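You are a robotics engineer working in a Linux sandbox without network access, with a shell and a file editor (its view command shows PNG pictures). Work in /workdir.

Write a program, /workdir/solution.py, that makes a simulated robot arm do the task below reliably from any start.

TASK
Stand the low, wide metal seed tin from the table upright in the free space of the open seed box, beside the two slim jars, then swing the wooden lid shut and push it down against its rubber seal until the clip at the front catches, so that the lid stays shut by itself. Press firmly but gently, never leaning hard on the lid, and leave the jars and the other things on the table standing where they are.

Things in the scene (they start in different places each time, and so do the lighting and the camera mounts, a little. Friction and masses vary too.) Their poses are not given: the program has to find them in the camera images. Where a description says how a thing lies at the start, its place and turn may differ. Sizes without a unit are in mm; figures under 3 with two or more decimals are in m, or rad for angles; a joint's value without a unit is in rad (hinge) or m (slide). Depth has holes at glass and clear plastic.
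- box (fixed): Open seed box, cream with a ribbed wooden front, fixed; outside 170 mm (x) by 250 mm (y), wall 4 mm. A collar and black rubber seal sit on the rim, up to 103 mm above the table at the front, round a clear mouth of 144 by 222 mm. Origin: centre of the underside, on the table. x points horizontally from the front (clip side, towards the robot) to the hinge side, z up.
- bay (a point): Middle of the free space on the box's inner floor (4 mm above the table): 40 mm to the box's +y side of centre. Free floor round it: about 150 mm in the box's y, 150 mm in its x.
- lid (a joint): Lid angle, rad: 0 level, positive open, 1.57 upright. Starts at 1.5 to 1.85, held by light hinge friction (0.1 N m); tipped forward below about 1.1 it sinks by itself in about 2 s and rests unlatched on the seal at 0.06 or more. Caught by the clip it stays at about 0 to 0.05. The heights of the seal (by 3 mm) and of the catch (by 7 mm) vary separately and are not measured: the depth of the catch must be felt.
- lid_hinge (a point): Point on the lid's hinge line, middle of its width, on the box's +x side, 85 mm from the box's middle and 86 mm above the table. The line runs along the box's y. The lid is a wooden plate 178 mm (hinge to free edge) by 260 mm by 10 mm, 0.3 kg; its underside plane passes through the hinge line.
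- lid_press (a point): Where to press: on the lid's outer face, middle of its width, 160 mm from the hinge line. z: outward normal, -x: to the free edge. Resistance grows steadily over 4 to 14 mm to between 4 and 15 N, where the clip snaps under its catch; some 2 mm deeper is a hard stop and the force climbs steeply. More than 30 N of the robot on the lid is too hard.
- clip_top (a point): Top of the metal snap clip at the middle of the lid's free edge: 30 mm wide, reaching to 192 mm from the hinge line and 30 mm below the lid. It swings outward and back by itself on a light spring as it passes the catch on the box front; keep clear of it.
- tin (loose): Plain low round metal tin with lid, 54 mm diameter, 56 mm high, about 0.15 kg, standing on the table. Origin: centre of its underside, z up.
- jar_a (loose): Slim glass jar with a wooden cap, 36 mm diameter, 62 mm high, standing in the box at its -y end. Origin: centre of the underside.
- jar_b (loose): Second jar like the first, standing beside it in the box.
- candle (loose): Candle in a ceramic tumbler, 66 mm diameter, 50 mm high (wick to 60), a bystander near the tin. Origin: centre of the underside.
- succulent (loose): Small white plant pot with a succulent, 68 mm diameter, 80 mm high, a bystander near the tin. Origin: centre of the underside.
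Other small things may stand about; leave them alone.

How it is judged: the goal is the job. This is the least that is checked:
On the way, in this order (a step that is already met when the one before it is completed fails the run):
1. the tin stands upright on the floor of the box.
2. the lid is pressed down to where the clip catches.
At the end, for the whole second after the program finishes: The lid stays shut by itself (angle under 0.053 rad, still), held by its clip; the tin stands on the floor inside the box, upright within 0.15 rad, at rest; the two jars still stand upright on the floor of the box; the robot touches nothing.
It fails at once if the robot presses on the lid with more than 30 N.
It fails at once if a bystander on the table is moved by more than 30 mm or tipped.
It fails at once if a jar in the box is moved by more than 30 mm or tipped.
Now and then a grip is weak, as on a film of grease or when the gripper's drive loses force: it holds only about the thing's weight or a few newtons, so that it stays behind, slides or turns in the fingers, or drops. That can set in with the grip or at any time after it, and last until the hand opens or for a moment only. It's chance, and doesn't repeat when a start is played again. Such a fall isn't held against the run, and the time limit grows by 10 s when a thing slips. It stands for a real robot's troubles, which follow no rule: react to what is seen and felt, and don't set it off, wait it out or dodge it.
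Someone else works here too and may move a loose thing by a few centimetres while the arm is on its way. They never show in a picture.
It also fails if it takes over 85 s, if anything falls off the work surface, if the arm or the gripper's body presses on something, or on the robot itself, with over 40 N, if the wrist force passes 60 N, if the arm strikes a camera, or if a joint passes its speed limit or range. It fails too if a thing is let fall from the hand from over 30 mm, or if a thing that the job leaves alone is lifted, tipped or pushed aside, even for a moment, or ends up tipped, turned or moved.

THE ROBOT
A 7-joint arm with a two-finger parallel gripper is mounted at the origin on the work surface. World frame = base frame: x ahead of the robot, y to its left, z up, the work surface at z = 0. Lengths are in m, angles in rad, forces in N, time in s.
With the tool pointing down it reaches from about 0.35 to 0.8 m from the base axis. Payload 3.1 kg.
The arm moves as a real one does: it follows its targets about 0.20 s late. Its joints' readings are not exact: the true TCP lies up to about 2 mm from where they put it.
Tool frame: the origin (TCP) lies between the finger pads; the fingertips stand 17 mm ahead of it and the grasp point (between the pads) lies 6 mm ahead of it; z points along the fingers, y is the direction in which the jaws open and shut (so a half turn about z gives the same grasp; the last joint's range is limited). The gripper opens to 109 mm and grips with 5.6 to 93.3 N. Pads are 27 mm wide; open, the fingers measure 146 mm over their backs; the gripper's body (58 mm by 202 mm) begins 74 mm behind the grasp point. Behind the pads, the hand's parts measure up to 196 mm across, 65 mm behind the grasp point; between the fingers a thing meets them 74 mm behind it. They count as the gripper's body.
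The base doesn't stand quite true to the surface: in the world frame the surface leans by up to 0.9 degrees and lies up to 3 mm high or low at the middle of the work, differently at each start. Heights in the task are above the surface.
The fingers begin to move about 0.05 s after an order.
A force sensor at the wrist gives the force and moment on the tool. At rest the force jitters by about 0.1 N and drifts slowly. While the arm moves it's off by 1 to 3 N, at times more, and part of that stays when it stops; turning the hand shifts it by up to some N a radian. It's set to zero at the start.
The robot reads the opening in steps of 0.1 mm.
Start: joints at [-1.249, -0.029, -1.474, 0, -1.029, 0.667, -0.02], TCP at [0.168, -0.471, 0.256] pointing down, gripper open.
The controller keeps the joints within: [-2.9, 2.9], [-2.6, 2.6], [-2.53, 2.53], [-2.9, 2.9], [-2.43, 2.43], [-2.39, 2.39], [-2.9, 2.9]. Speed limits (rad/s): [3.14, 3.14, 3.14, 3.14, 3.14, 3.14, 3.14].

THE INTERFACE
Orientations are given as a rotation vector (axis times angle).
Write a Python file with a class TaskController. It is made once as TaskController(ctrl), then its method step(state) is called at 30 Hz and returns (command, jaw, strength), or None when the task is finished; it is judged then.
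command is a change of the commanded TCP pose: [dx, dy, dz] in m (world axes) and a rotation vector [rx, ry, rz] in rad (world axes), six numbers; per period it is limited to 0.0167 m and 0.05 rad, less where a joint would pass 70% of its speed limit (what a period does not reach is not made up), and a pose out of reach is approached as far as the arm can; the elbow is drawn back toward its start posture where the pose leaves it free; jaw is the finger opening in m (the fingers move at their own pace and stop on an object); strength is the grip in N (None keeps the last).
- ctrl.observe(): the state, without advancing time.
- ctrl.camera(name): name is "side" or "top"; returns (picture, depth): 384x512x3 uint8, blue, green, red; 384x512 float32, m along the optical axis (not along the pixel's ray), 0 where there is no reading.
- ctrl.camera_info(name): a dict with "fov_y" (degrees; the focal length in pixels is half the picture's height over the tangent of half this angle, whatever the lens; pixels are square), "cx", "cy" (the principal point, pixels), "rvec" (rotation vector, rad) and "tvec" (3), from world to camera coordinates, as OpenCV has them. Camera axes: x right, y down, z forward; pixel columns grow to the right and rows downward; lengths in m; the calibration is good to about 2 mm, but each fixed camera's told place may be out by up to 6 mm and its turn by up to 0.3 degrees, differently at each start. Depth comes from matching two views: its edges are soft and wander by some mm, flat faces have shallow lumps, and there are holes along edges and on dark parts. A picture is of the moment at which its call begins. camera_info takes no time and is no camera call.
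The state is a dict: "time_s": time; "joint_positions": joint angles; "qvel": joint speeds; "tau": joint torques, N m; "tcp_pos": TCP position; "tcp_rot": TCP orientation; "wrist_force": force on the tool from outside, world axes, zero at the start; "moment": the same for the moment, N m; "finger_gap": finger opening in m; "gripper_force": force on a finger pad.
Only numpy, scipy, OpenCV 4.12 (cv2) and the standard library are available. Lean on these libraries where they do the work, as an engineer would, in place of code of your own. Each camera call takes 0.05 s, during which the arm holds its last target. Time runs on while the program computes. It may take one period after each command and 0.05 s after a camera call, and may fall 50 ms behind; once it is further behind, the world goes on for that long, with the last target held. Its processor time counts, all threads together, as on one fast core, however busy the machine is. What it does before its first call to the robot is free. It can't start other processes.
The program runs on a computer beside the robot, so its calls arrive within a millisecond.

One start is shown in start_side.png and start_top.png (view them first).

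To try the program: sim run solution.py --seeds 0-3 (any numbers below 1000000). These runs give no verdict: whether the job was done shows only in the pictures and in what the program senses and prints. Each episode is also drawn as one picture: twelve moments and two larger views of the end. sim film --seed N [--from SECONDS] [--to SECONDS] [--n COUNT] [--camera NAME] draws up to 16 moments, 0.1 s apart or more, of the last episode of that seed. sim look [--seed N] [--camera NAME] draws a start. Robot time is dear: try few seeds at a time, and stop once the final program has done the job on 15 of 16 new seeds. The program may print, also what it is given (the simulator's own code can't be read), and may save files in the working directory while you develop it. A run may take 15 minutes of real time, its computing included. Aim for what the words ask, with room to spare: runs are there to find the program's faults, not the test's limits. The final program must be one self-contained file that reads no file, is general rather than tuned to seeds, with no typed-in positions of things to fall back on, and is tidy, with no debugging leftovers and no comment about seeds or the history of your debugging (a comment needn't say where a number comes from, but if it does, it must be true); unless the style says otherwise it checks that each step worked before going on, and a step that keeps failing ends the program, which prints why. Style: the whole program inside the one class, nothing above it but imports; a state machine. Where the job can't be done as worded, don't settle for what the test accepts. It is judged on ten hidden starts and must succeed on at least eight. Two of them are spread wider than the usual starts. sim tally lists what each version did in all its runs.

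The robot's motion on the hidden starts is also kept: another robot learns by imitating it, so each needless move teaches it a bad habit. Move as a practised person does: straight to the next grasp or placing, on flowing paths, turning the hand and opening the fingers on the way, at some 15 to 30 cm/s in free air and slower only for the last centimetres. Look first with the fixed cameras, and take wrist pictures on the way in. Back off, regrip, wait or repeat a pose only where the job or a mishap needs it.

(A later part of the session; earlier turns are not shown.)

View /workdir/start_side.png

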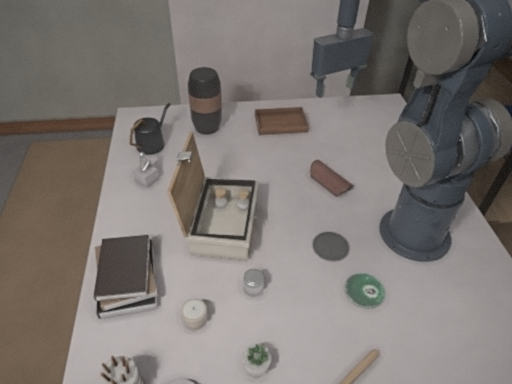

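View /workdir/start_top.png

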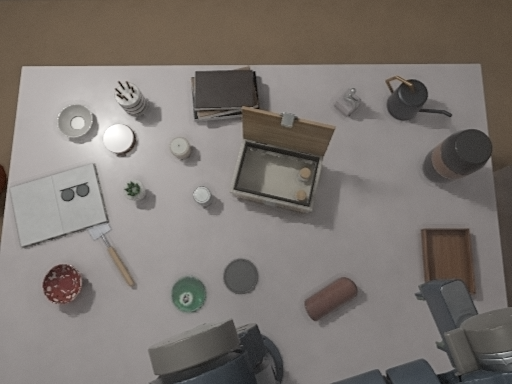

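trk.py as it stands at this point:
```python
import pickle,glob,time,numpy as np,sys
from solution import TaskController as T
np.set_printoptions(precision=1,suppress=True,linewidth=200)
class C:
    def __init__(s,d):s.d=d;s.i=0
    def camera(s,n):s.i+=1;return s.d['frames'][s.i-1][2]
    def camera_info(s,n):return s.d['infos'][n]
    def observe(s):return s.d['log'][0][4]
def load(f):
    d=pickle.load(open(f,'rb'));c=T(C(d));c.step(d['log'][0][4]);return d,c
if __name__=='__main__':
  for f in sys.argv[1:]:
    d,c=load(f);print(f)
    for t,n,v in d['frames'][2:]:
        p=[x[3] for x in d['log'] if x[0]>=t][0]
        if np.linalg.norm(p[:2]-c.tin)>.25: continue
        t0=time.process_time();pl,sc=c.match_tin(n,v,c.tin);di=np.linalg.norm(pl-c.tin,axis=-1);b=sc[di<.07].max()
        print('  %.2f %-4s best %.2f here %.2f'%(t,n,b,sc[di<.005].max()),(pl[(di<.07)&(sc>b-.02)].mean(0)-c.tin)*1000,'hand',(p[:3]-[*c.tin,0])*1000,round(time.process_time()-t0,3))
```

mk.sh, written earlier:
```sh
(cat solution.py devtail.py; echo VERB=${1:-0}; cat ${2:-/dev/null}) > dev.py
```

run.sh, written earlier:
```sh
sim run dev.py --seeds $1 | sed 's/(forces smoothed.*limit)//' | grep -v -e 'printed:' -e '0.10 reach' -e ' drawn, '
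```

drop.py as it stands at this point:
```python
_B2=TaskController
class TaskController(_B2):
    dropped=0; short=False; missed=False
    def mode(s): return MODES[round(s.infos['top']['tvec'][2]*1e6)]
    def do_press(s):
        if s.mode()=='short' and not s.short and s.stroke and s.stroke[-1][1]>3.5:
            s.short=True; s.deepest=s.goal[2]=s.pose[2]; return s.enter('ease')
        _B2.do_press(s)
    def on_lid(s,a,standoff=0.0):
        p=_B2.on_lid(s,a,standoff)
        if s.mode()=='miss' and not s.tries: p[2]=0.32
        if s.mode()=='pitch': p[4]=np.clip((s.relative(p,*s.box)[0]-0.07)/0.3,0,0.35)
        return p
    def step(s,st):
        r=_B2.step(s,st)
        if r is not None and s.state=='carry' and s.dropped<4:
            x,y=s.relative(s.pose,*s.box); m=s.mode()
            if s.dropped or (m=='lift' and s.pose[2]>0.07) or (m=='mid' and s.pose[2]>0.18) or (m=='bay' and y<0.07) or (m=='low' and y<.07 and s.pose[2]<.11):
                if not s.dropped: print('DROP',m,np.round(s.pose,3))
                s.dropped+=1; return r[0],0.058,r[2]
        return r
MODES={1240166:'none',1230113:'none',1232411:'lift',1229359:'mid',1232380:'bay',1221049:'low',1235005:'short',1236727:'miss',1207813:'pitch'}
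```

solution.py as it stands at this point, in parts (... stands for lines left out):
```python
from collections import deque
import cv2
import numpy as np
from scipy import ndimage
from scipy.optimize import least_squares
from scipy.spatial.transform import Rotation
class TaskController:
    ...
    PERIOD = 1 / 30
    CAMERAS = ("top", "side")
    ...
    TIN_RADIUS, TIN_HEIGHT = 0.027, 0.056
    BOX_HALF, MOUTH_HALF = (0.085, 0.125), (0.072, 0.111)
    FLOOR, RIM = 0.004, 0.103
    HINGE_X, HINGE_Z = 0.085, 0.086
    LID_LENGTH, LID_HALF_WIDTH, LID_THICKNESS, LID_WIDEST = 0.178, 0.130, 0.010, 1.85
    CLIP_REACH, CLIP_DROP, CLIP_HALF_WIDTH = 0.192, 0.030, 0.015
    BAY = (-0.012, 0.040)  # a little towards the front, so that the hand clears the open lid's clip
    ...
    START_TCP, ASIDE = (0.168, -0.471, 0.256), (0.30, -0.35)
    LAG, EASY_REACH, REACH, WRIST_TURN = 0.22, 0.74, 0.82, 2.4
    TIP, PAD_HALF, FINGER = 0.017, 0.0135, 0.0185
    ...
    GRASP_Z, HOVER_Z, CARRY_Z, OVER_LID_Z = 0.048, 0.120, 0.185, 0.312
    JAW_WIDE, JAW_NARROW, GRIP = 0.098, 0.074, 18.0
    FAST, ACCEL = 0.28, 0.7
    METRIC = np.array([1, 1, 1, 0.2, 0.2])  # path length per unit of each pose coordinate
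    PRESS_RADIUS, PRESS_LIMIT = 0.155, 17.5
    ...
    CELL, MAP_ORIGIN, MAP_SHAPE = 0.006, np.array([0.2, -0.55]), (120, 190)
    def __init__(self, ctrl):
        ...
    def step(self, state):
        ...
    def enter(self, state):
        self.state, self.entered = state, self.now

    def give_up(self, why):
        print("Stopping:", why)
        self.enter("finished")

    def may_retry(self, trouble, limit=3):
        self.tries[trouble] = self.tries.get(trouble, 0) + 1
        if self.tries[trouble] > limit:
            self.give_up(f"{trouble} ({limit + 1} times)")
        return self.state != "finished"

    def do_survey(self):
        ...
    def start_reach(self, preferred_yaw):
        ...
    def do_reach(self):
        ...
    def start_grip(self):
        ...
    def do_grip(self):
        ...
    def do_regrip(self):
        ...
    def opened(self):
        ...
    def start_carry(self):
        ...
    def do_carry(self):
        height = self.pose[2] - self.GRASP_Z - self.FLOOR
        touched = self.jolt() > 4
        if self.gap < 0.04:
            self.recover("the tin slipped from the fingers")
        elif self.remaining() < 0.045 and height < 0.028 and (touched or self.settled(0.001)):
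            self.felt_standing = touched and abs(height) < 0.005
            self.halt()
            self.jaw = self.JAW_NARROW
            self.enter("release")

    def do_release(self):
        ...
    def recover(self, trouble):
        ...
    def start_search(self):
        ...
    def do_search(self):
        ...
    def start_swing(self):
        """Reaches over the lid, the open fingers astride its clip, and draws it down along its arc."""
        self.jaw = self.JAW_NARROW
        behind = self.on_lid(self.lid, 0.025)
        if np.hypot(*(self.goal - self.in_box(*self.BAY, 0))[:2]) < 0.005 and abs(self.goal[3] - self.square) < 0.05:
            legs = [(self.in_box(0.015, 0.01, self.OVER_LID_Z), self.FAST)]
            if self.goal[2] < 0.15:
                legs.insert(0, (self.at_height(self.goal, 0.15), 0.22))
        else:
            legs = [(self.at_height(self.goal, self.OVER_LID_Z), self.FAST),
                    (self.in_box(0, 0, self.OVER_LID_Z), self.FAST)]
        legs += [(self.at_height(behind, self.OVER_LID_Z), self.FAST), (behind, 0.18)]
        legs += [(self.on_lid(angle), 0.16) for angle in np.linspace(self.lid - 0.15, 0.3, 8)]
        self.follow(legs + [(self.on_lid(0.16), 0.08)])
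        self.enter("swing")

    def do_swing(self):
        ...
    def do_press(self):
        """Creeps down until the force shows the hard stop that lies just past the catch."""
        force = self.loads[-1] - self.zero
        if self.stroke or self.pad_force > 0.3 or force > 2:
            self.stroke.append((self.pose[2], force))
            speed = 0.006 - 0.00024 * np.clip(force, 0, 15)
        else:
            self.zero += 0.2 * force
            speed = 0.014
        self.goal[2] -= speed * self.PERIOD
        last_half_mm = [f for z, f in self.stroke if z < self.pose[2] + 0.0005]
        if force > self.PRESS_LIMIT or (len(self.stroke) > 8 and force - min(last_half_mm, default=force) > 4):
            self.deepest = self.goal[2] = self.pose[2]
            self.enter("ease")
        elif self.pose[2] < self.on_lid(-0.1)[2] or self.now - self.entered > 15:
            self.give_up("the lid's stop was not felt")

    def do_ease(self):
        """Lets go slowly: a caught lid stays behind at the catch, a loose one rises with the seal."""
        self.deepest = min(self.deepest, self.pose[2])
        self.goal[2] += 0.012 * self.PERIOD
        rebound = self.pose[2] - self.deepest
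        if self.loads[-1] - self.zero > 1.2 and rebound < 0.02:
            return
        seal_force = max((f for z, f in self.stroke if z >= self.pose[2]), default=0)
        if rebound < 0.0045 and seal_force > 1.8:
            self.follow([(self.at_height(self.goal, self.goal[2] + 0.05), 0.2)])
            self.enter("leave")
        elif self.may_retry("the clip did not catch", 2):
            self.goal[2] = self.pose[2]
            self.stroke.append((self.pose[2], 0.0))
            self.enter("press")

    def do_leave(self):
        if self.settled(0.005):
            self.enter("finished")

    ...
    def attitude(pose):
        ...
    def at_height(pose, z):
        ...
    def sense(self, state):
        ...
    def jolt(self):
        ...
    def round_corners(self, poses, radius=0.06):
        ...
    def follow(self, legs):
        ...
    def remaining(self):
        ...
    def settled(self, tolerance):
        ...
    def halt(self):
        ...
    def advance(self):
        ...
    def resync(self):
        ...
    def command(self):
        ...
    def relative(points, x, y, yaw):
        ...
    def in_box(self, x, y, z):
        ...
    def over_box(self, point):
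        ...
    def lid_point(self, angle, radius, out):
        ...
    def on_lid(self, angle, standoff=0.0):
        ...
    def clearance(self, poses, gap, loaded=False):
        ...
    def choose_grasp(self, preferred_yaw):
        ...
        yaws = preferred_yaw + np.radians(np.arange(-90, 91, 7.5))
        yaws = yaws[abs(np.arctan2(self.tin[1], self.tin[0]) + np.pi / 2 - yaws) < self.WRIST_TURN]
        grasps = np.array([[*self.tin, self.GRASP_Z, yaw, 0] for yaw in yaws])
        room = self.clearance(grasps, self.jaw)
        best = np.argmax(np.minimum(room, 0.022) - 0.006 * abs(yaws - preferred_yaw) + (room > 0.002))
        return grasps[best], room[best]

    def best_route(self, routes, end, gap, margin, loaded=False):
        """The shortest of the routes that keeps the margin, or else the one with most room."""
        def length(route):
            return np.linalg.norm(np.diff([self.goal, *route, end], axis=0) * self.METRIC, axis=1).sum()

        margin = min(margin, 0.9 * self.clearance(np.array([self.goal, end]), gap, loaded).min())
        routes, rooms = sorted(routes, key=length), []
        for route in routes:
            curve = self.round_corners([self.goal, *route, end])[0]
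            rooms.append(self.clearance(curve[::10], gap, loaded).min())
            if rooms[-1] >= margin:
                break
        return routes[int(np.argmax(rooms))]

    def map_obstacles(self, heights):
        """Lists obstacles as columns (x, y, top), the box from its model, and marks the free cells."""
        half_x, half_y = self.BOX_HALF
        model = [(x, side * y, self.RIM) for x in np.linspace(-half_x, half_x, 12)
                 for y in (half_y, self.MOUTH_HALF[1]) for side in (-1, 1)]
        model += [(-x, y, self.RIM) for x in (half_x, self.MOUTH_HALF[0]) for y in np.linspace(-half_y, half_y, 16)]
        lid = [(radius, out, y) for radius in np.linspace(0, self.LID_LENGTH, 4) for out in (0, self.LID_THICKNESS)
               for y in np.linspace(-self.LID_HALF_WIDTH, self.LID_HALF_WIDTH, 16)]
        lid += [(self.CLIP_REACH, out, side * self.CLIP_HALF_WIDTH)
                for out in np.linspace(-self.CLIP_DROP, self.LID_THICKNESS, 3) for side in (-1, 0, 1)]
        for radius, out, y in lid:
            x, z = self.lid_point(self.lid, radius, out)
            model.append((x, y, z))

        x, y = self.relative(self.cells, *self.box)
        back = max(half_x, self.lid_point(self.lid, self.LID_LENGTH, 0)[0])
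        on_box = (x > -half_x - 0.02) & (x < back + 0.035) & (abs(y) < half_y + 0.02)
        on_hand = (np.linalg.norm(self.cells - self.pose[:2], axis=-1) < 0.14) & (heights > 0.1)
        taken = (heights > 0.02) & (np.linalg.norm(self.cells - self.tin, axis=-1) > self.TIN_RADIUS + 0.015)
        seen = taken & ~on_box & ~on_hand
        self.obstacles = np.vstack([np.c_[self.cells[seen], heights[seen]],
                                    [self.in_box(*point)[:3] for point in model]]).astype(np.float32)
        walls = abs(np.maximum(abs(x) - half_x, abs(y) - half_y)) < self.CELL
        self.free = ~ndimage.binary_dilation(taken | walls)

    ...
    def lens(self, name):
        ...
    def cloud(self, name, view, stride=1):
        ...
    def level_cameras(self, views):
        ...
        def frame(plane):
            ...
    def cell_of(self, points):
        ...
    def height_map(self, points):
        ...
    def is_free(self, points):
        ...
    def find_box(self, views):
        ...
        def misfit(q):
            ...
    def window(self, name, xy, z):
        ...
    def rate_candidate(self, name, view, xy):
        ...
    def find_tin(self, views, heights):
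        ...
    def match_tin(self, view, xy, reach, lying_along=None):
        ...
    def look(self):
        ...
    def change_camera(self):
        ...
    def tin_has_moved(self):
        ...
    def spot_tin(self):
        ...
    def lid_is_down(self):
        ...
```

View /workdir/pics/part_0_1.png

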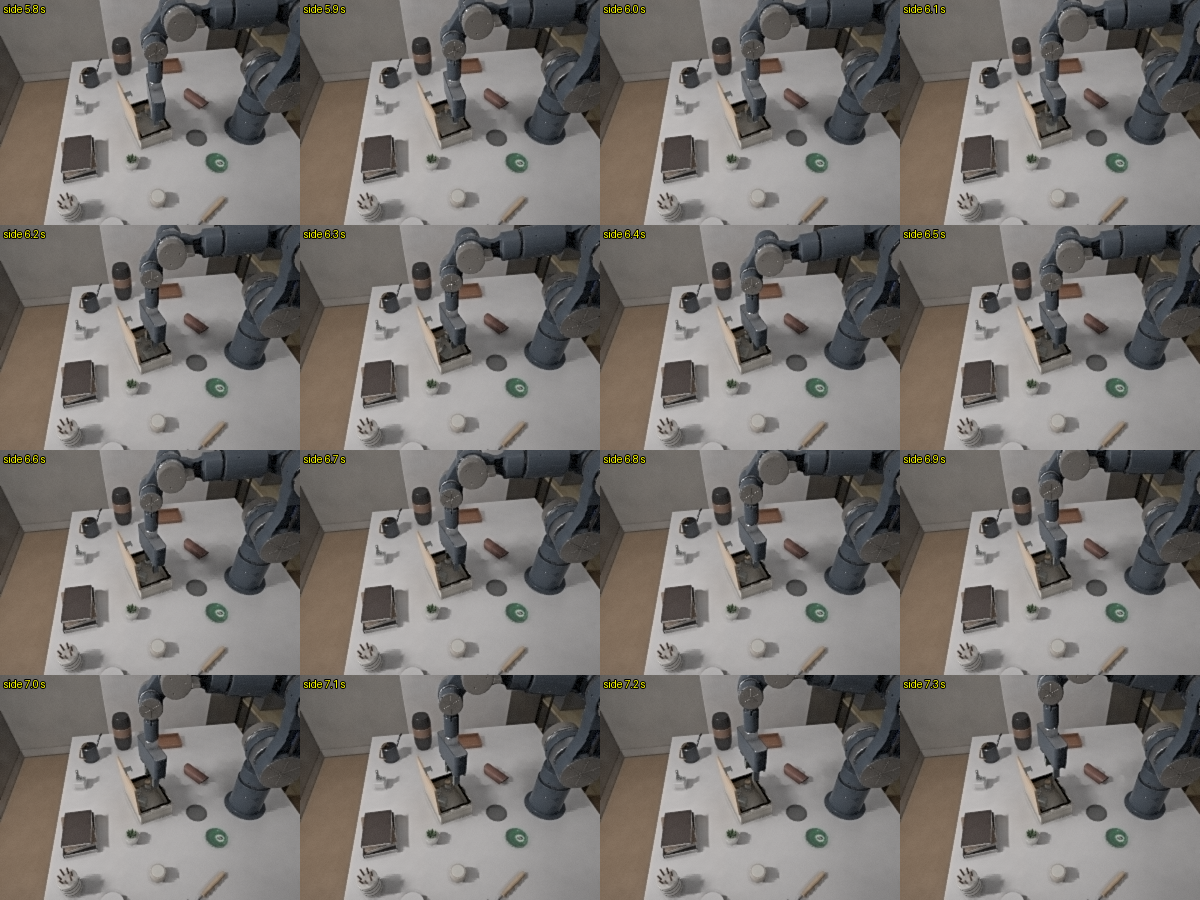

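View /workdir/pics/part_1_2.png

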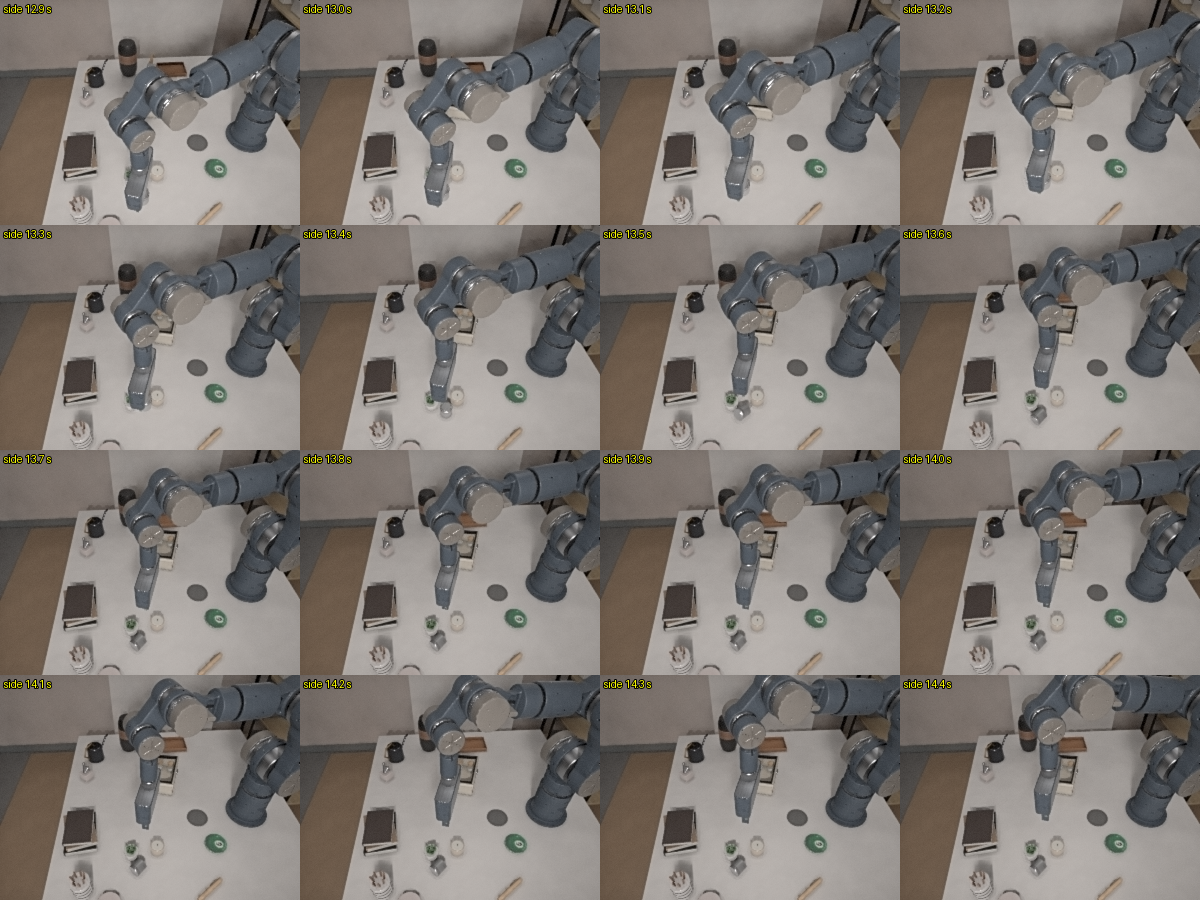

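```bash
cd /workdir; cat > zo.py <<'E'
from trk import *
import cv2
o=[]
for f in sorted(glob.glob('logs1/*.pkl'))+['logs/1229359.pkl','logs/1232380.pkl']:
    d,c=load(f)
    for t,n,v in d['frames'][-2:]:
        c.ctrl.camera=lambda n:v;c.camera=n
        r=c.spot_tin()
        if r is None: continue
        w=c.window(n,r[0],.027);a,b=w[0].stop-45,w[1].stop-45
        x=v[0][a-20:a+20,b-20:b+20]
        if x.shape[:2]==(40,40): o.append(cv2.resize(cv2.normalize(x,None,0,255,cv2.NORM_MINMAX),None,fx=6,fy=6,interpolation=cv2.INTER_CUBIC))
while len(o)%6:o.append(o[0]*0)
cv2.imwrite('pics/h.png',np.vstack([np.hstack(o[i:i+6]) for i in range(0,len(o),6)]))
E
python3 zo.py
```

View /workdir/pics/h.png

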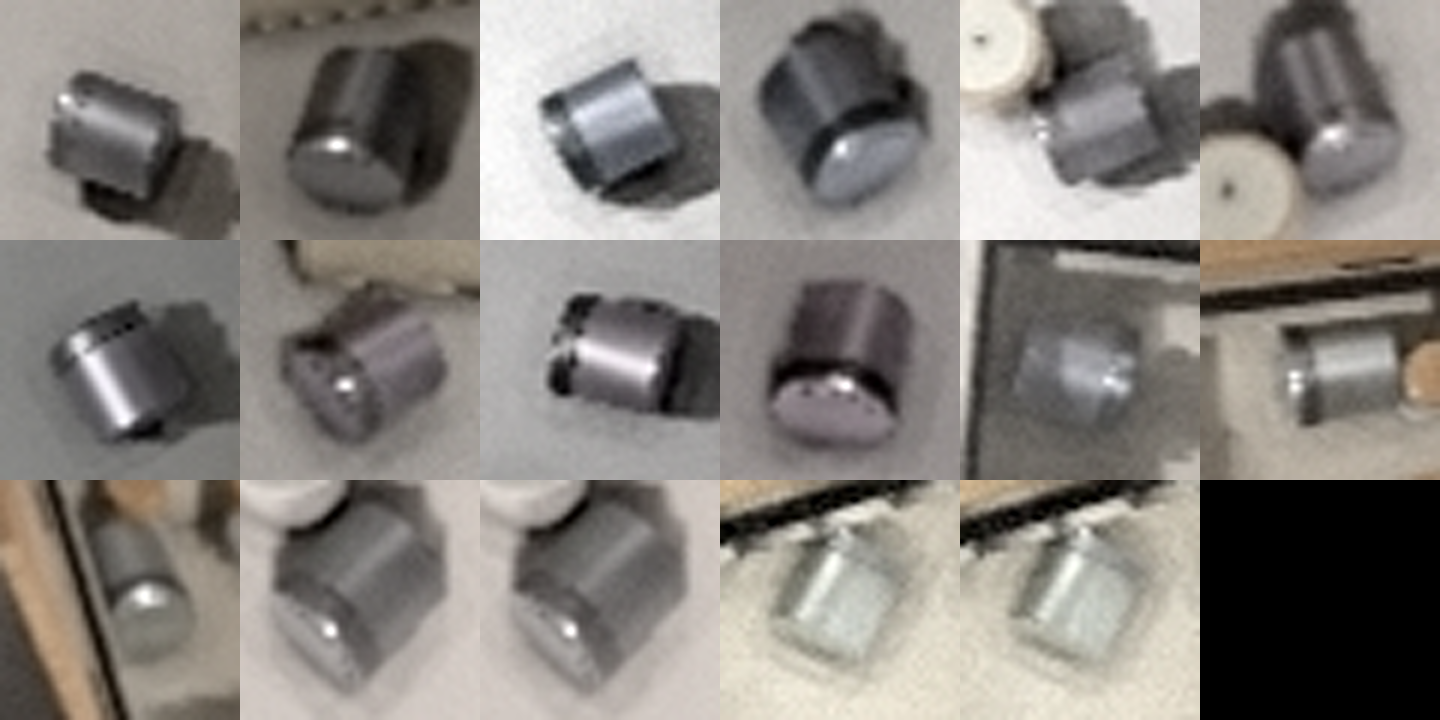

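```bash
cd /workdir; python3 - <<'E'
s=open('solution.py').read()
s=s.replace('''        """Lets go slowly: a caught lid stays behind at the catch, a loose one rises with the seal."""
        self.deepest = min(self.deepest, self.pose[2])
        self.goal[2] += 0.012 * self.PERIOD
        rebound = self.pose[2] - self.deepest
        if self.loads[-1] - self.zero > 1.2 and rebound < 0.02:
            return
        seal_force = max((f for z, f in self.stroke if z >= self.pose[2]), default=0)
        if rebound < 0.0045 and seal_force > 1.8:
''','''        """Lets go slowly: a caught lid follows the fingers only from the hard stop up to the catch."""
        force = self.loads[-1] - self.zero
        self.deepest, self.peak = min(self.deepest, self.pose[2]), max(self.peak, force)
        self.goal[2] += 0.012 * self.PERIOD
        rebound = self.pose[2] - self.deepest
        if force > 1.2 and rebound < 0.02:
            return
        if 0.0015 < rebound < 0.0045 and self.peak > 8:
''')
s=s.replace('''            self.deepest = self.goal[2] = self.pose[2]
''','''            self.goal[2] = self.pose[2]
            self.deepest, self.peak = self.pose[2], force
''')
s=s.replace('''            self.goal[2] = self.pose[2]
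            self.stroke.append((self.pose[2], 0.0))
''','''            self.goal[2] = self.pose[2]
            self.stroke = [(self.pose[2], force)]
''')
s=s.replace("if self.gap < 0.04:","if self.gap < 2 * self.TIN_RADIUS - 0.005:")
s=s.replace("def may_retry(self, trouble, limit=3):","def may_retry(self, trouble, limit=4):")
s=s.replace('''        self.obstacles = np.vstack([np.c_[self.cells[seen], heights[seen]],''','''        unseen_tips = 0.012  # depth smooths away thin parts such as leaves and wicks
        self.obstacles = np.vstack([np.c_[self.cells[seen], heights[seen] + unseen_tips],''')
s=s.replace('''            legs = [(self.in_box(0.015, 0.01, self.OVER_LID_Z), self.FAST)]
''','''            clip_x, _ = self.lid_point(self.lid, self.CLIP_REACH, -self.CLIP_DROP)
            legs = [(self.in_box(clip_x - 0.065, 0, self.OVER_LID_Z), self.FAST)]
''')
open('solution.py','w').write(s)
E
sed -i "s/s.short=True; s.deepest/s.short=True; s.peak=3.5; s.deepest/" drop.py
cat > clr.py <<'E'
from trk import *
for f in sorted(glob.glob(sys.argv[1]+'/*.pkl')):
    d,c=load(f);L=d['log'];o=[]
    for stt,gap,ld in(('reach',.098,False),('carry',.054,True)):
        P=np.array([x[3] for x in L if x[1]==stt and (stt=='reach' or x[3][2]>.125 or not c.over_box(x[3]))])
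        o.append(c.clearance(P,gap,ld).min()*1000)
    # body and fingers against the clip and the lid's top edge on the way over
    P=np.array([x[3] for x in L if x[1]=='swing' or (x[1]=='carry' and c.over_box(x[3]))])
    if not any(x[1]=='swing' for x in L): continue
    x,y=c.relative(P,*c.box);k=np.argmax(x)+1;x,y,z=x[:k,None],y[:k,None],P[:k,2:3]
    def dist(pts,cy,hx,hy,z0,z1):
        q=np.array(pts);return 1000*np.sqrt(np.maximum(abs(q[:,0]-x)-hx,0)**2+np.maximum(abs(q[:,1]-y-cy)-hy,0)**2+np.maximum(np.maximum(z+z0-q[:,2],q[:,2]-z-z1),0)**2).min()
    clip=[(c.lid_point(c.lid,r,u)[0],yy,c.lid_point(c.lid,r,u)[1]) for r in(.18,.192) for u in(-.03,-.01,.01) for yy in(-.015,0,.015)]
    edge=[(c.lid_point(c.lid,r,u)[0],yy,c.lid_point(c.lid,r,u)[1]) for r in(.15,.178) for u in(0,.01) for yy in np.linspace(-.13,.13,27)]
    print(f,'lid %.2f'%c.lid,'reach/carry',np.array(o),'body-clip %.0f'%dist(clip,0,.029,.101,.059,.3),'finger-clip %.0f'%min(dist(clip,s*.046,.0135,.009,-.017,.06) for s in(-1,1)),'finger-edge %.0f'%min(dist(edge,s*.046,.0135,.009,-.017,.06) for s in(-1,1)))
E
python3 clr.py logs0 | head -30; mv logs logs2; mkdir logs; sh mk.sh 0 drop.py; sh run.sh 11,5,20;  python3 clr.py logs
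```

```text
logs0/1206277.pkl lid 1.79 reach/carry [43.2 25. ] body-clip 58 finger-clip 23 finger-edge 14
logs0/1207813.pkl lid 1.78 reach/carry [37.7 24.8] body-clip 58 finger-clip 22 finger-edge 15
logs0/1209329.pkl lid 1.77 reach/carry [30.5 30.8] body-clip 57 finger-clip 22 finger-edge 22
logs0/1219347.pkl lid 1.55 reach/carry [86.3 25. ] body-clip 22 finger-clip 13 finger-edge 20
logs0/1221049.pkl lid 1.51 reach/carry [19.3 16.9] body-clip 15 finger-clip 10 finger-edge 21
logs0/1221781.pkl lid 1.53 reach/carry [37.2 19.9] body-clip 17 finger-clip 12 finger-edge 21
logs0/1222421.pkl lid 1.55 reach/carry [19.2 24. ] body-clip 23 finger-clip 13 finger-edge 20
logs0/1223710.pkl lid 1.70 reach/carry [62.  24.8] body-clip 49 finger-clip 21 finger-edge 16
logs0/1229359.pkl lid 1.54 reach/carry [36.4 20.9] body-clip 19 finger-clip 12 finger-edge 20
logs0/1230113.pkl lid 1.71 reach/carry [46.9 25.9] body-clip 51 finger-clip 22 finger-edge 16
logs0/1231046.pkl lid 1.81 reach/carry [33.2 24.7] body-clip 55 finger-clip 23 finger-edge 14
logs0/1232380.pkl lid 1.64 reach/carry [22.9 22.4] body-clip 39 finger-clip 20 finger-edge 17
logs0/1232411.pkl lid 1.81 reach/carry [21.4 21. ] body-clip 55 finger-clip 22 finger-edge 13
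logs0/1233146.pkl lid 1.62 reach/carry [29.2 20.9] body-clip 32 finger-clip 18 finger-edge 19
logs0/1235005.pkl lid 1.55 reach/carry [22.4 20.3] body-clip 22 finger-clip 13 finger-edge 20
logs0/1235506.pkl lid 1.74 reach/carry [23.8 25.1] body-clip 58 finger-clip 23 finger-edge 15
logs0/1235843.pkl lid 1.62 reach/carry [27.  26.6] body-clip 36 finger-clip 17 finger-edge 18
logs0/1236727.pkl lid 1.58 reach/carry [22.2 25.2] body-clip 27 finger-clip 14 finger-edge 20
logs0/1236730.pkl lid 1.55 reach/carry [41.8 22.1] body-clip 19 finger-clip 22 finger-edge 21
logs0/1240073.pkl lid 1.70 reach/carry [46.7 24.9] body-clip 50 finger-clip 20 finger-edge 17
logs0/1247404.pkl lid 1.49 reach/carry [17.4  2.6] body-clip 12 finger-clip 10 finger-edge 21
logs0/1249067.pkl lid 1.56 reach/carry [61.7 23.4] body-clip 24 finger-clip 15 finger-edge 20
logs0/1252596.pkl lid 1.58 reach/carry [25.2 24.9] body-clip 27 finger-clip 14 finger-edge 19
logs0/1253136.pkl lid 1.78 reach/carry [45.1 23.9] body-clip 58 finger-clip 23 finger-edge 14
seed 11: ran (20.37 s, 0.22 s of it while the program computed)
  peaks : {'wrist_N': 19.17, 'joint_speed': 0.25}
    reach@0.1 grip@4.4 carry@4.7 release@8.7 (z52.0) swing@8.9 press@12.6 ease@14.0 press@14.4 (rebound 0.8 seal 1.1) ease@17.8 leave@18.4 (rebound 2.5 seal 10.8) finished@19.1
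    logs/1235005.pkl box [ 0.383 -0.269 -0.332] lid 1.55 tin [0.477 0.244] peak press 18.7 min pad 18.0 {'the clip did not catch': 1}
seed 5: ran (17.42 s, 0.21 s of it while the program computed)
  peaks : {'wrist_N': 19.85, 'joint_speed': 0.28}
    DROP low [ 0.533 -0.064  0.105  1.42   0.   ]
    reach@0.1 grip@4.2 carry@4.5 release@6.7 (z76.7) search@6.9 swing@7.9 press@10.7 ease@14.9 leave@15.5 (rebound 2.6 seal 10.1) finished@16.1
    logs/1221049.pkl box [ 0.54  -0.106 -0.152] lid 1.51 tin [ 0.517 -0.058] peak press 18.8 min pad 0.0 {}
seed 20: ran (18.18 s, 0.22 s of it while the program computed)
  peaks : {'wrist_N': 15.78, 'joint_speed': 0.29}; upsets: ['tin was moved 26 mm at 2.6 s']
    reach@0.1 reach@2.8 grip@4.3 carry@4.7 release@8.2 (z51.1) swing@8.3 press@12.4 ease@15.6 leave@16.2 (rebound 2.7 seal 6.4) finished@16.9
    logs/1240166.pkl box [ 0.45  -0.181  0.001] lid 1.87 tin [0.51  0.196] peak press 15.3 min pad 18.0 {}
3 run
logs/1221049.pkl lid 1.51 reach/carry [18.7 16.4] body-clip 25 finger-clip 24 finger-edge 20
logs/1235005.pkl lid 1.55 reach/carry [21.9 20.3] body-clip 32 finger-clip 24 finger-edge 20
logs/1240166.pkl lid 1.87 reach/carry [19.5  4.9] body-clip 58 finger-clip 23 finger-edge 13
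```

```bash
cd /workdir; python3 - <<'E'
s=open('solution.py').read()
a=s.index('    def best_route');b=s.index('    def map_obstacles')
s=s[:a]+'''    def best_route(self, routes, end, gap, margin, loaded=False):
        """The shortest of the routes that keeps the margin, or else the one that comes nearest to it.

        Where the start or the end itself has less room, the margin tapers towards it.
        """
        def length(route):
            return np.linalg.norm(np.diff([self.goal, *route, end], axis=0) * self.METRIC, axis=1).sum()

        ends = np.array([self.goal, end])
        room_at_ends = self.clearance(ends, gap, loaded)
        routes, spare = sorted(routes, key=length), []
        for route in routes:
            poses = self.round_corners([self.goal, *route, end])[0][::10]
            from_ends = np.linalg.norm(poses[:, None, :3] - ends[:, :3], axis=-1)
            wanted = (0.9 * room_at_ends + 0.2 * np.maximum(from_ends - 0.06, 0)).min(1)
            spare.append((self.clearance(poses, gap, loaded) - np.minimum(wanted, margin)).min())
            if spare[-1] >= 0:
                break
        return routes[int(np.argmax(spare))]

'''+s[b:]
s=s.replace("self.on_lid(self.lid, 0.025)","self.on_lid(self.lid, 0.032)")
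open('solution.py','w').write(s)
E
cat > plan.py <<'E'
from trk import *
for f in sorted(glob.glob('logs[01]/*.pkl')):
    d,c=load(f);a=(c.path[0][-1],c.path[1][:,2].max(),c.clearance(c.path[1][::5],c.jaw).min())
    t=time.process_time();c.start_reach(c.grasp[3]);t1=time.process_time()-t
    c.goal=c.grasp.copy();c.gap=.054;t=time.process_time();c.start_carry();t=time.process_time()-t
    P=c.path[1];print(f,'reach',np.array(a)*1000,'carry',np.array([c.path[0][-1],P[:,2].max(),c.clearance(P[(P[:,2]>.13)][::5],.054,True).min()])*1000,round(t1,3),round(t,3))
E
OMP_NUM_THREADS=1 python3 plan.py
```

```text
logs0/1206277.pkl reach [898.5 256.   41.9] carry [631.6 185.   30.4] 0.002 0.001
logs0/1207813.pkl reach [943.9 262.8  38.2] carry [459.  185.   29.3] 0.005 0.001
logs0/1209329.pkl reach [836.4 258.9  38.2] carry [460.  185.   30.2] 0.004 0.001
logs0/1219347.pkl reach [890.2 251.9  83.5] carry [582.  185.   25.1] 0.002 0.001
logs0/1221049.pkl reach [854.1 265.9  21.5] carry [441.2 185.   18.6] 0.004 0.001
logs0/1221781.pkl reach [872.4 264.5  34. ] carry [535.  185.   18.9] 0.002 0.001
logs0/1222421.pkl reach [905.8 248.4  27.7] carry [494.8 185.   24.1] 0.003 0.001
logs0/1223710.pkl reach [842.9 265.3  60.1] carry [523.9 185.   27.6] 0.002 0.001
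logs0/1229359.pkl reach [1000.4  263.9   46.3] carry [833.1 185.   23.6] 0.002 0.001
logs0/1230113.pkl reach [944.5 259.9  47.7] carry [706.4 185.   28.5] 0.002 0.001
logs0/1231046.pkl reach [852.1 251.4  24.2] carry [529.5 185.   29.4] 0.002 0.001
logs0/1232380.pkl reach [785.  257.2  23.6] carry [512.8 185.   31.3] 0.003 0.001
logs0/1232411.pkl reach [1072.8  308.3   27. ] carry [600. 185.  27.] 0.022 0.006
logs0/1233146.pkl reach [965.7 248.3  27.8] carry [732.3 185.   22.8] 0.002 0.001
logs0/1235005.pkl reach [899.  256.9  24. ] carry [721.6 185.   25.5] 0.002 0.001
logs0/1235506.pkl reach [928.2 256.8  23. ] carry [576.4 185.   28.4] 0.002 0.001
logs0/1235843.pkl reach [778.7 261.8  28.2] carry [502.1 185.   31.2] 0.002 0.001
logs0/1236727.pkl reach [957.3 252.3  22.3] carry [563.8 185.   27.6] 0.002 0.001
logs0/1236730.pkl reach [1011.   262.    39.1] carry [624.1 185.   22.8] 0.002 0.002
logs0/1240073.pkl reach [930.5 264.9  40.3] carry [656.9 185.   28.5] 0.002 0.001
logs0/1240166.pkl reach [863.8 251.5  33.4] carry [568.8 185.   29.4] 0.002 0.001
logs0/1247404.pkl reach [938.2 250.1  25.1] carry [554.4 185.   13.6] 0.002 0.001
logs0/1249067.pkl reach [903.1 261.2  61.2] carry [623.1 185.   27.9] 0.002 0.001
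logs0/1252596.pkl reach [903.7 251.6  32. ] carry [461.  185.   29.2] 0.004 0.001
logs0/1253136.pkl reach [844.5 250.6  44.2] carry [691.7 185.   31.3] 0.002 0.001
logs1/1198788.pkl reach [965.9 257.1  28.1] carry [540.6 185.   21.7] 0.002 0.001
logs1/1205140.pkl reach [967.8 248.9  22.8] carry [580.8 185.   17.3] 0.004 0.001
logs1/1212173.pkl reach [1006.8  315.2   27.8] carry [655.3 185.   23. ] 0.011 0.003
logs1/1218200.pkl reach [767.2 261.   24.7] carry [558.2 185.   27.9] 0.01 0.001
logs1/1227522.pkl reach [951.9 249.2  28.5] carry [697.6 185.   30.3] 0.002 0.002
logs1/1228224.pkl reach [958.1 255.4  22.5] carry [734.4 185.   27.6] 0.002 0.001
logs1/1231249.pkl reach [879.2 243.8  35.8] carry [602.2 185.   31.3] 0.002 0.001
logs1/1235779.pkl reach [957.6 269.2  31.1] carry [573.9 185.   28.1] 0.009 0.001
```

```bash
cd /workdir; python3 - <<'E'
s=open('solution.py').read()
s=s.replace('''        if self.settled(0.005):
            self.enter("finished")''','''        if self.settled(0.005):
            print(f"Done: the clip caught, pressed with {self.peak:.0f} N. Mishaps: {self.tries or 'none'}")
            self.enter("finished")''')
open('solution.py','w').write(s)
E
sim run solution.py --seeds 1000-1015 | sed 's/(forces smoothed.*limit)//' | grep -v printed:
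```

```text
seed 1000: ran (16.98 s, 0.23 s of it while the program computed)
  peaks : {'wrist_N': 15.3, 'joint_speed': 0.33}; upsets: ['tin was moved 30 mm at 2.5 s']
    Done: the clip caught, pressed with 14 N. Mishaps: none
seed 1001: ran (20.22 s, 0.26 s of it while the program computed)
  peaks : {'wrist_N': 19.87, 'joint_speed': 0.31}; upsets: ['tin was moved 31 mm at 3.4 s']
    Done: the clip caught, pressed with 18 N. Mishaps: none
seed 1002: ran (18.1 s, 0.25 s of it while the program computed)
  peaks : {'wrist_N': 17.65, 'joint_speed': 0.33}
    Done: the clip caught, pressed with 17 N. Mishaps: none
seed 1003: ran (18.72 s, 0.25 s of it while the program computed)
  peaks : {'wrist_N': 14.99, 'joint_speed': 0.27}; upsets: ['tin was moved 34 mm at 3.0 s']
    Done: the clip caught, pressed with 14 N. Mishaps: none
seed 1004: ran (19.56 s, 0.24 s of it while the program computed)
  peaks : {'wrist_N': 15.47, 'joint_speed': 0.34}; upsets: ['tin was moved 32 mm at 3.5 s']
    Done: the clip caught, pressed with 15 N. Mishaps: none
seed 1005: ran (18.03 s, 0.22 s of it while the program computed)
  peaks : {'wrist_N': 15.14, 'joint_speed': 0.25}
    Done: the clip caught, pressed with 15 N. Mishaps: none
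seed 1006: ran (18.27 s, 0.22 s of it while the program computed)
  peaks : {'wrist_N': 13.65, 'joint_speed': 0.26}; upsets: ['tin was moved 27 mm at 3.4 s']
    Done: the clip caught, pressed with 14 N. Mishaps: none
seed 1007: ran (18.11 s, 0.21 s of it while the program computed)
  peaks : {'wrist_N': 16.23, 'joint_speed': 0.33}; upsets: ['tin was moved 19 mm at 2.4 s']
    Done: the clip caught, pressed with 15 N. Mishaps: none
seed 1008: ran (17.52 s, 0.23 s of it while the program computed)
  peaks : {'wrist_N': 13.9, 'joint_speed': 0.29}; upsets: ['tin was moved 19 mm at 2.9 s']
    Done: the clip caught, pressed with 13 N. Mishaps: none
seed 1009: ran (16.88 s, 0.23 s of it while the program computed)
  peaks : {'wrist_N': 14.71, 'joint_speed': 0.26}; upsets: ['tin was moved 32 mm at 2.7 s']
    Done: the clip caught, pressed with 14 N. Mishaps: none
seed 1010: ran (18.31 s, 0.26 s of it while the program computed)
  peaks : {'wrist_N': 15.46, 'joint_speed': 0.29}
    Done: the clip caught, pressed with 13 N. Mishaps: none
seed 1011: ran (18.32 s, 0.24 s of it while the program computed)
  peaks : {'wrist_N': 19.84, 'joint_speed': 0.29}; upsets: ['tin was moved 32 mm at 2.5 s']
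    Done: the clip caught, pressed with 19 N. Mishaps: none
seed 1012: ran (18.02 s, 0.23 s of it while the program computed)
  peaks : {'wrist_N': 16.98, 'joint_speed': 0.3}
    Done: the clip caught, pressed with 16 N. Mishaps: none
seed 1013: ran (18.75 s, 0.22 s of it while the program computed)
  peaks : {'wrist_N': 13.71, 'joint_speed': 0.27}; upsets: ['tin was moved 30 mm at 3.5 s']
    Done: the clip caught, pressed with 14 N. Mishaps: none
seed 1014: ran (18.08 s, 0.23 s of it while the program computed)
  peaks : {'wrist_N': 15.61, 'joint_speed': 0.27}
    Done: the clip caught, pressed with 15 N. Mishaps: none
seed 1015: ran (19.17 s, 0.24 s of it while the program computed)
  peaks : {'wrist_N': 18.95, 'joint_speed': 0.28}; upsets: ['tin was moved 29 mm at 3.0 s']
    Done: the clip caught, pressed with 18 N. Mishaps: none
seed 1000 drawn, picture: /workdir/pics/film_85_1000.png
seed 1001 drawn, picture: /workdir/pics/film_85_1001.png
seed 1002 drawn, picture: /workdir/pics/film_85_1002.png
seed 1003 drawn, picture: /workdir/pics/film_85_1003.png
seed 1004 drawn, picture: /workdir/pics/film_85_1004.png
seed 1005 drawn, picture: /workdir/pics/film_85_1005.png
seed 1006 drawn, picture: /workdir/pics/film_85_1006.png
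seed 1007 drawn, picture: /workdir/pics/film_85_1007.png
seed 1008 drawn, picture: /workdir/pics/film_85_1008.png
seed 1009 drawn, picture: /workdir/pics/film_85_1009.png
seed 1010 drawn, picture: /workdir/pics/film_85_1010.png
seed 1011 drawn, picture: /workdir/pics/film_85_1011.png
seed 1012 drawn, picture: /workdir/pics/film_85_1012.png
seed 1013 drawn, picture: /workdir/pics/film_85_1013.png
seed 1014 drawn, picture: /workdir/pics/film_85_1014.png
seed 1015 drawn, picture: /workdir/pics/film_85_1015.png
16 run
```

```bash
cd /workdir; python3 - <<'E'
import cv2,numpy as np
for k in range(2):
    o=[]
    for s in range(1000+8*k,1008+8*k):
        im=cv2.imread('pics/film_85_%d.png'%s)
        t=lambda i:cv2.resize(im[(i//4)*225+55:(i//4)*225+225,(i%4)*300+70:(i%4)*300+220],None,fx=1.6,fy=1.6,interpolation=cv2.INTER_CUBIC)
        o.append(np.hstack([t(0),t(6),t(7),t(11)]))
    cv2.imwrite('pics/v%d.png'%k,np.vstack([np.hstack(o[i:i+2]) for i in range(0,8,2)]))
E
sim tally solution.py; awk 'length>120' solution.py; wc -l solution.py; grep -n "seed" solution.py
```

View /workdir/pics/v0.png

View /workdir/pics/v1.png

```text
version 1, grab.py: 12 runs, on seeds 0-11; peak wrist force 1 N, highest fall 0 mm, largest shift of a thing to be left alone 0 mm
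version 2, dev.py: 2 runs, on seeds 0,3; peak wrist force 0 N, highest fall 0 mm, largest shift of a thing to be left alone 0 mm
version 3, dev.py: 2 runs, on seeds 0,3; peak wrist force 26 N, highest fall 0 mm, largest shift of a thing to be left alone 0 mm
version 4, rt.py: 1 runs, on seeds 3; peak wrist force 48 N, highest fall 0 mm, largest shift of a thing to be left alone 0 mm
version 5, dev.py: 8 runs, on seeds 1-2,4-7,9,11; peak wrist force 0 N, highest fall 0 mm, largest shift of a thing to be left alone 0 mm
version 6, dev.py: 8 runs, on seeds 1-2,4-7,9,11; peak wrist force 20 N, highest fall 0 mm, largest shift of a thing to be left alone 0 mm
version 7, dev.py: 16 runs, on seeds 9,12-26; peak wrist force 20 N, highest fall 0 mm, largest shift of a thing to be left alone 0 mm
version 8, dev.py: 8 runs, on seeds 30-37; peak wrist force 6 N, highest fall 124 mm, largest shift of a thing to be left alone 14 mm
version 9, dev.py: 9 runs, on seeds 1-2,4-5,7,9,11,17,20; peak wrist force 27 N, highest fall 103 mm, largest shift of a thing to be left alone 0 mm
version 10, dev.py: 3 runs, on seeds 5,11,20; peak wrist force 20 N, highest fall 27 mm, largest shift of a thing to be left alone 0 mm
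version 11, solution.py as it stands: 16 runs, on seeds 1000-1015; peak wrist force 20 N, highest fall 0 mm, largest shift of a thing to be left alone 0 mm
724 solution.py
11:    """Stands the seed tin in the box, swings the lid shut and presses it until the clip catches.
```

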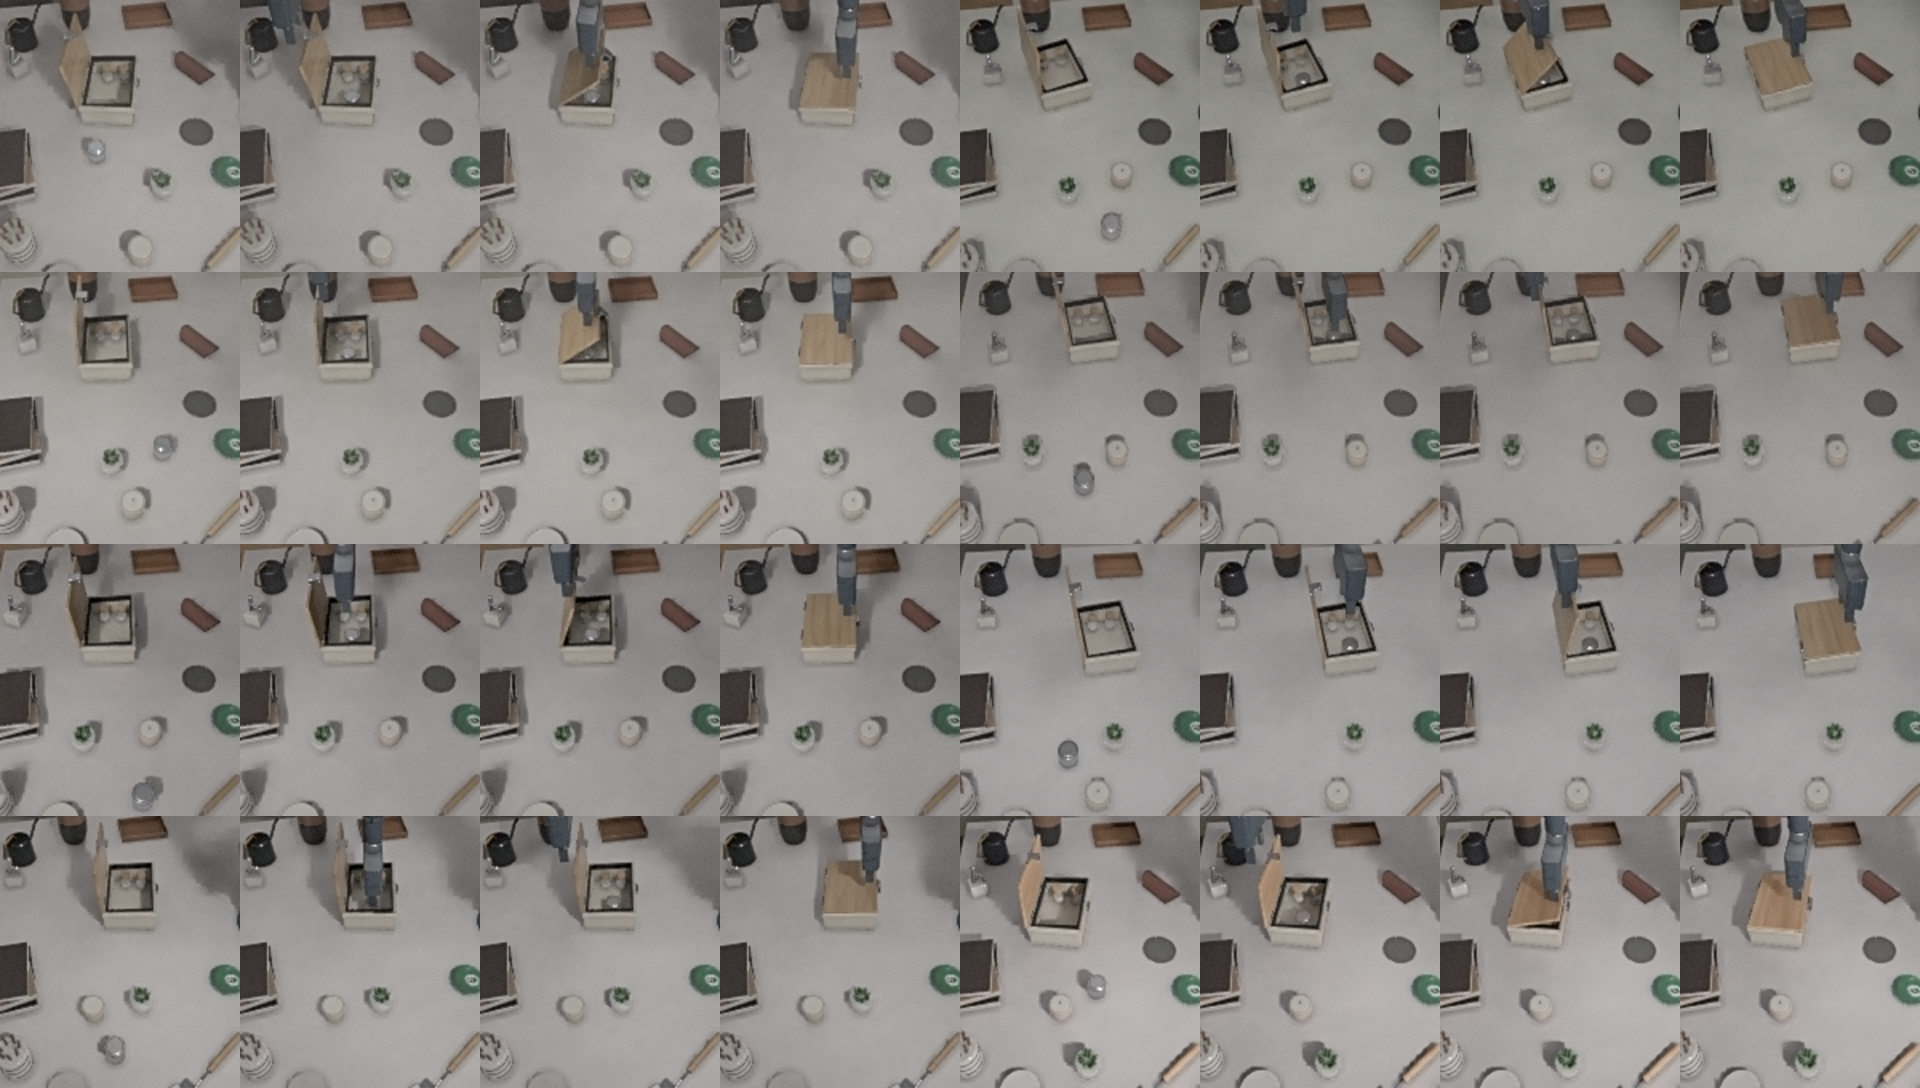

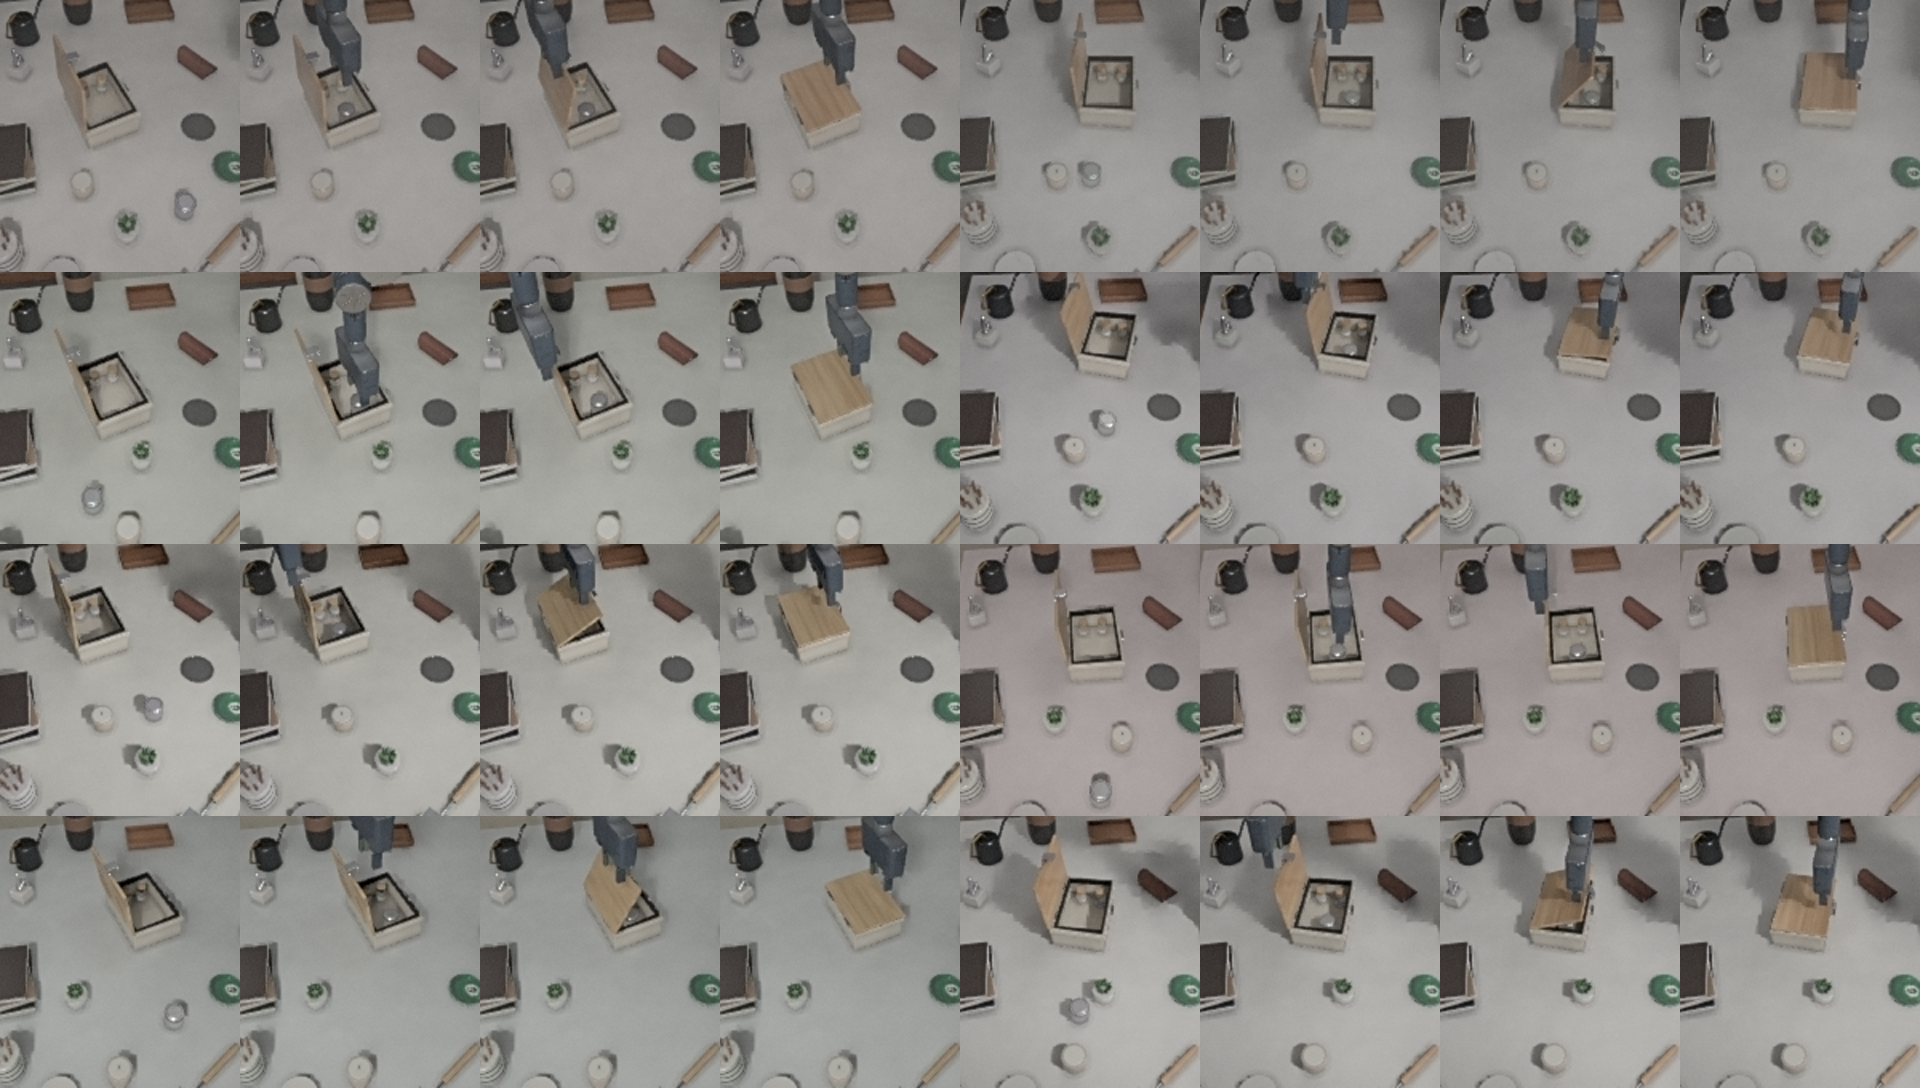

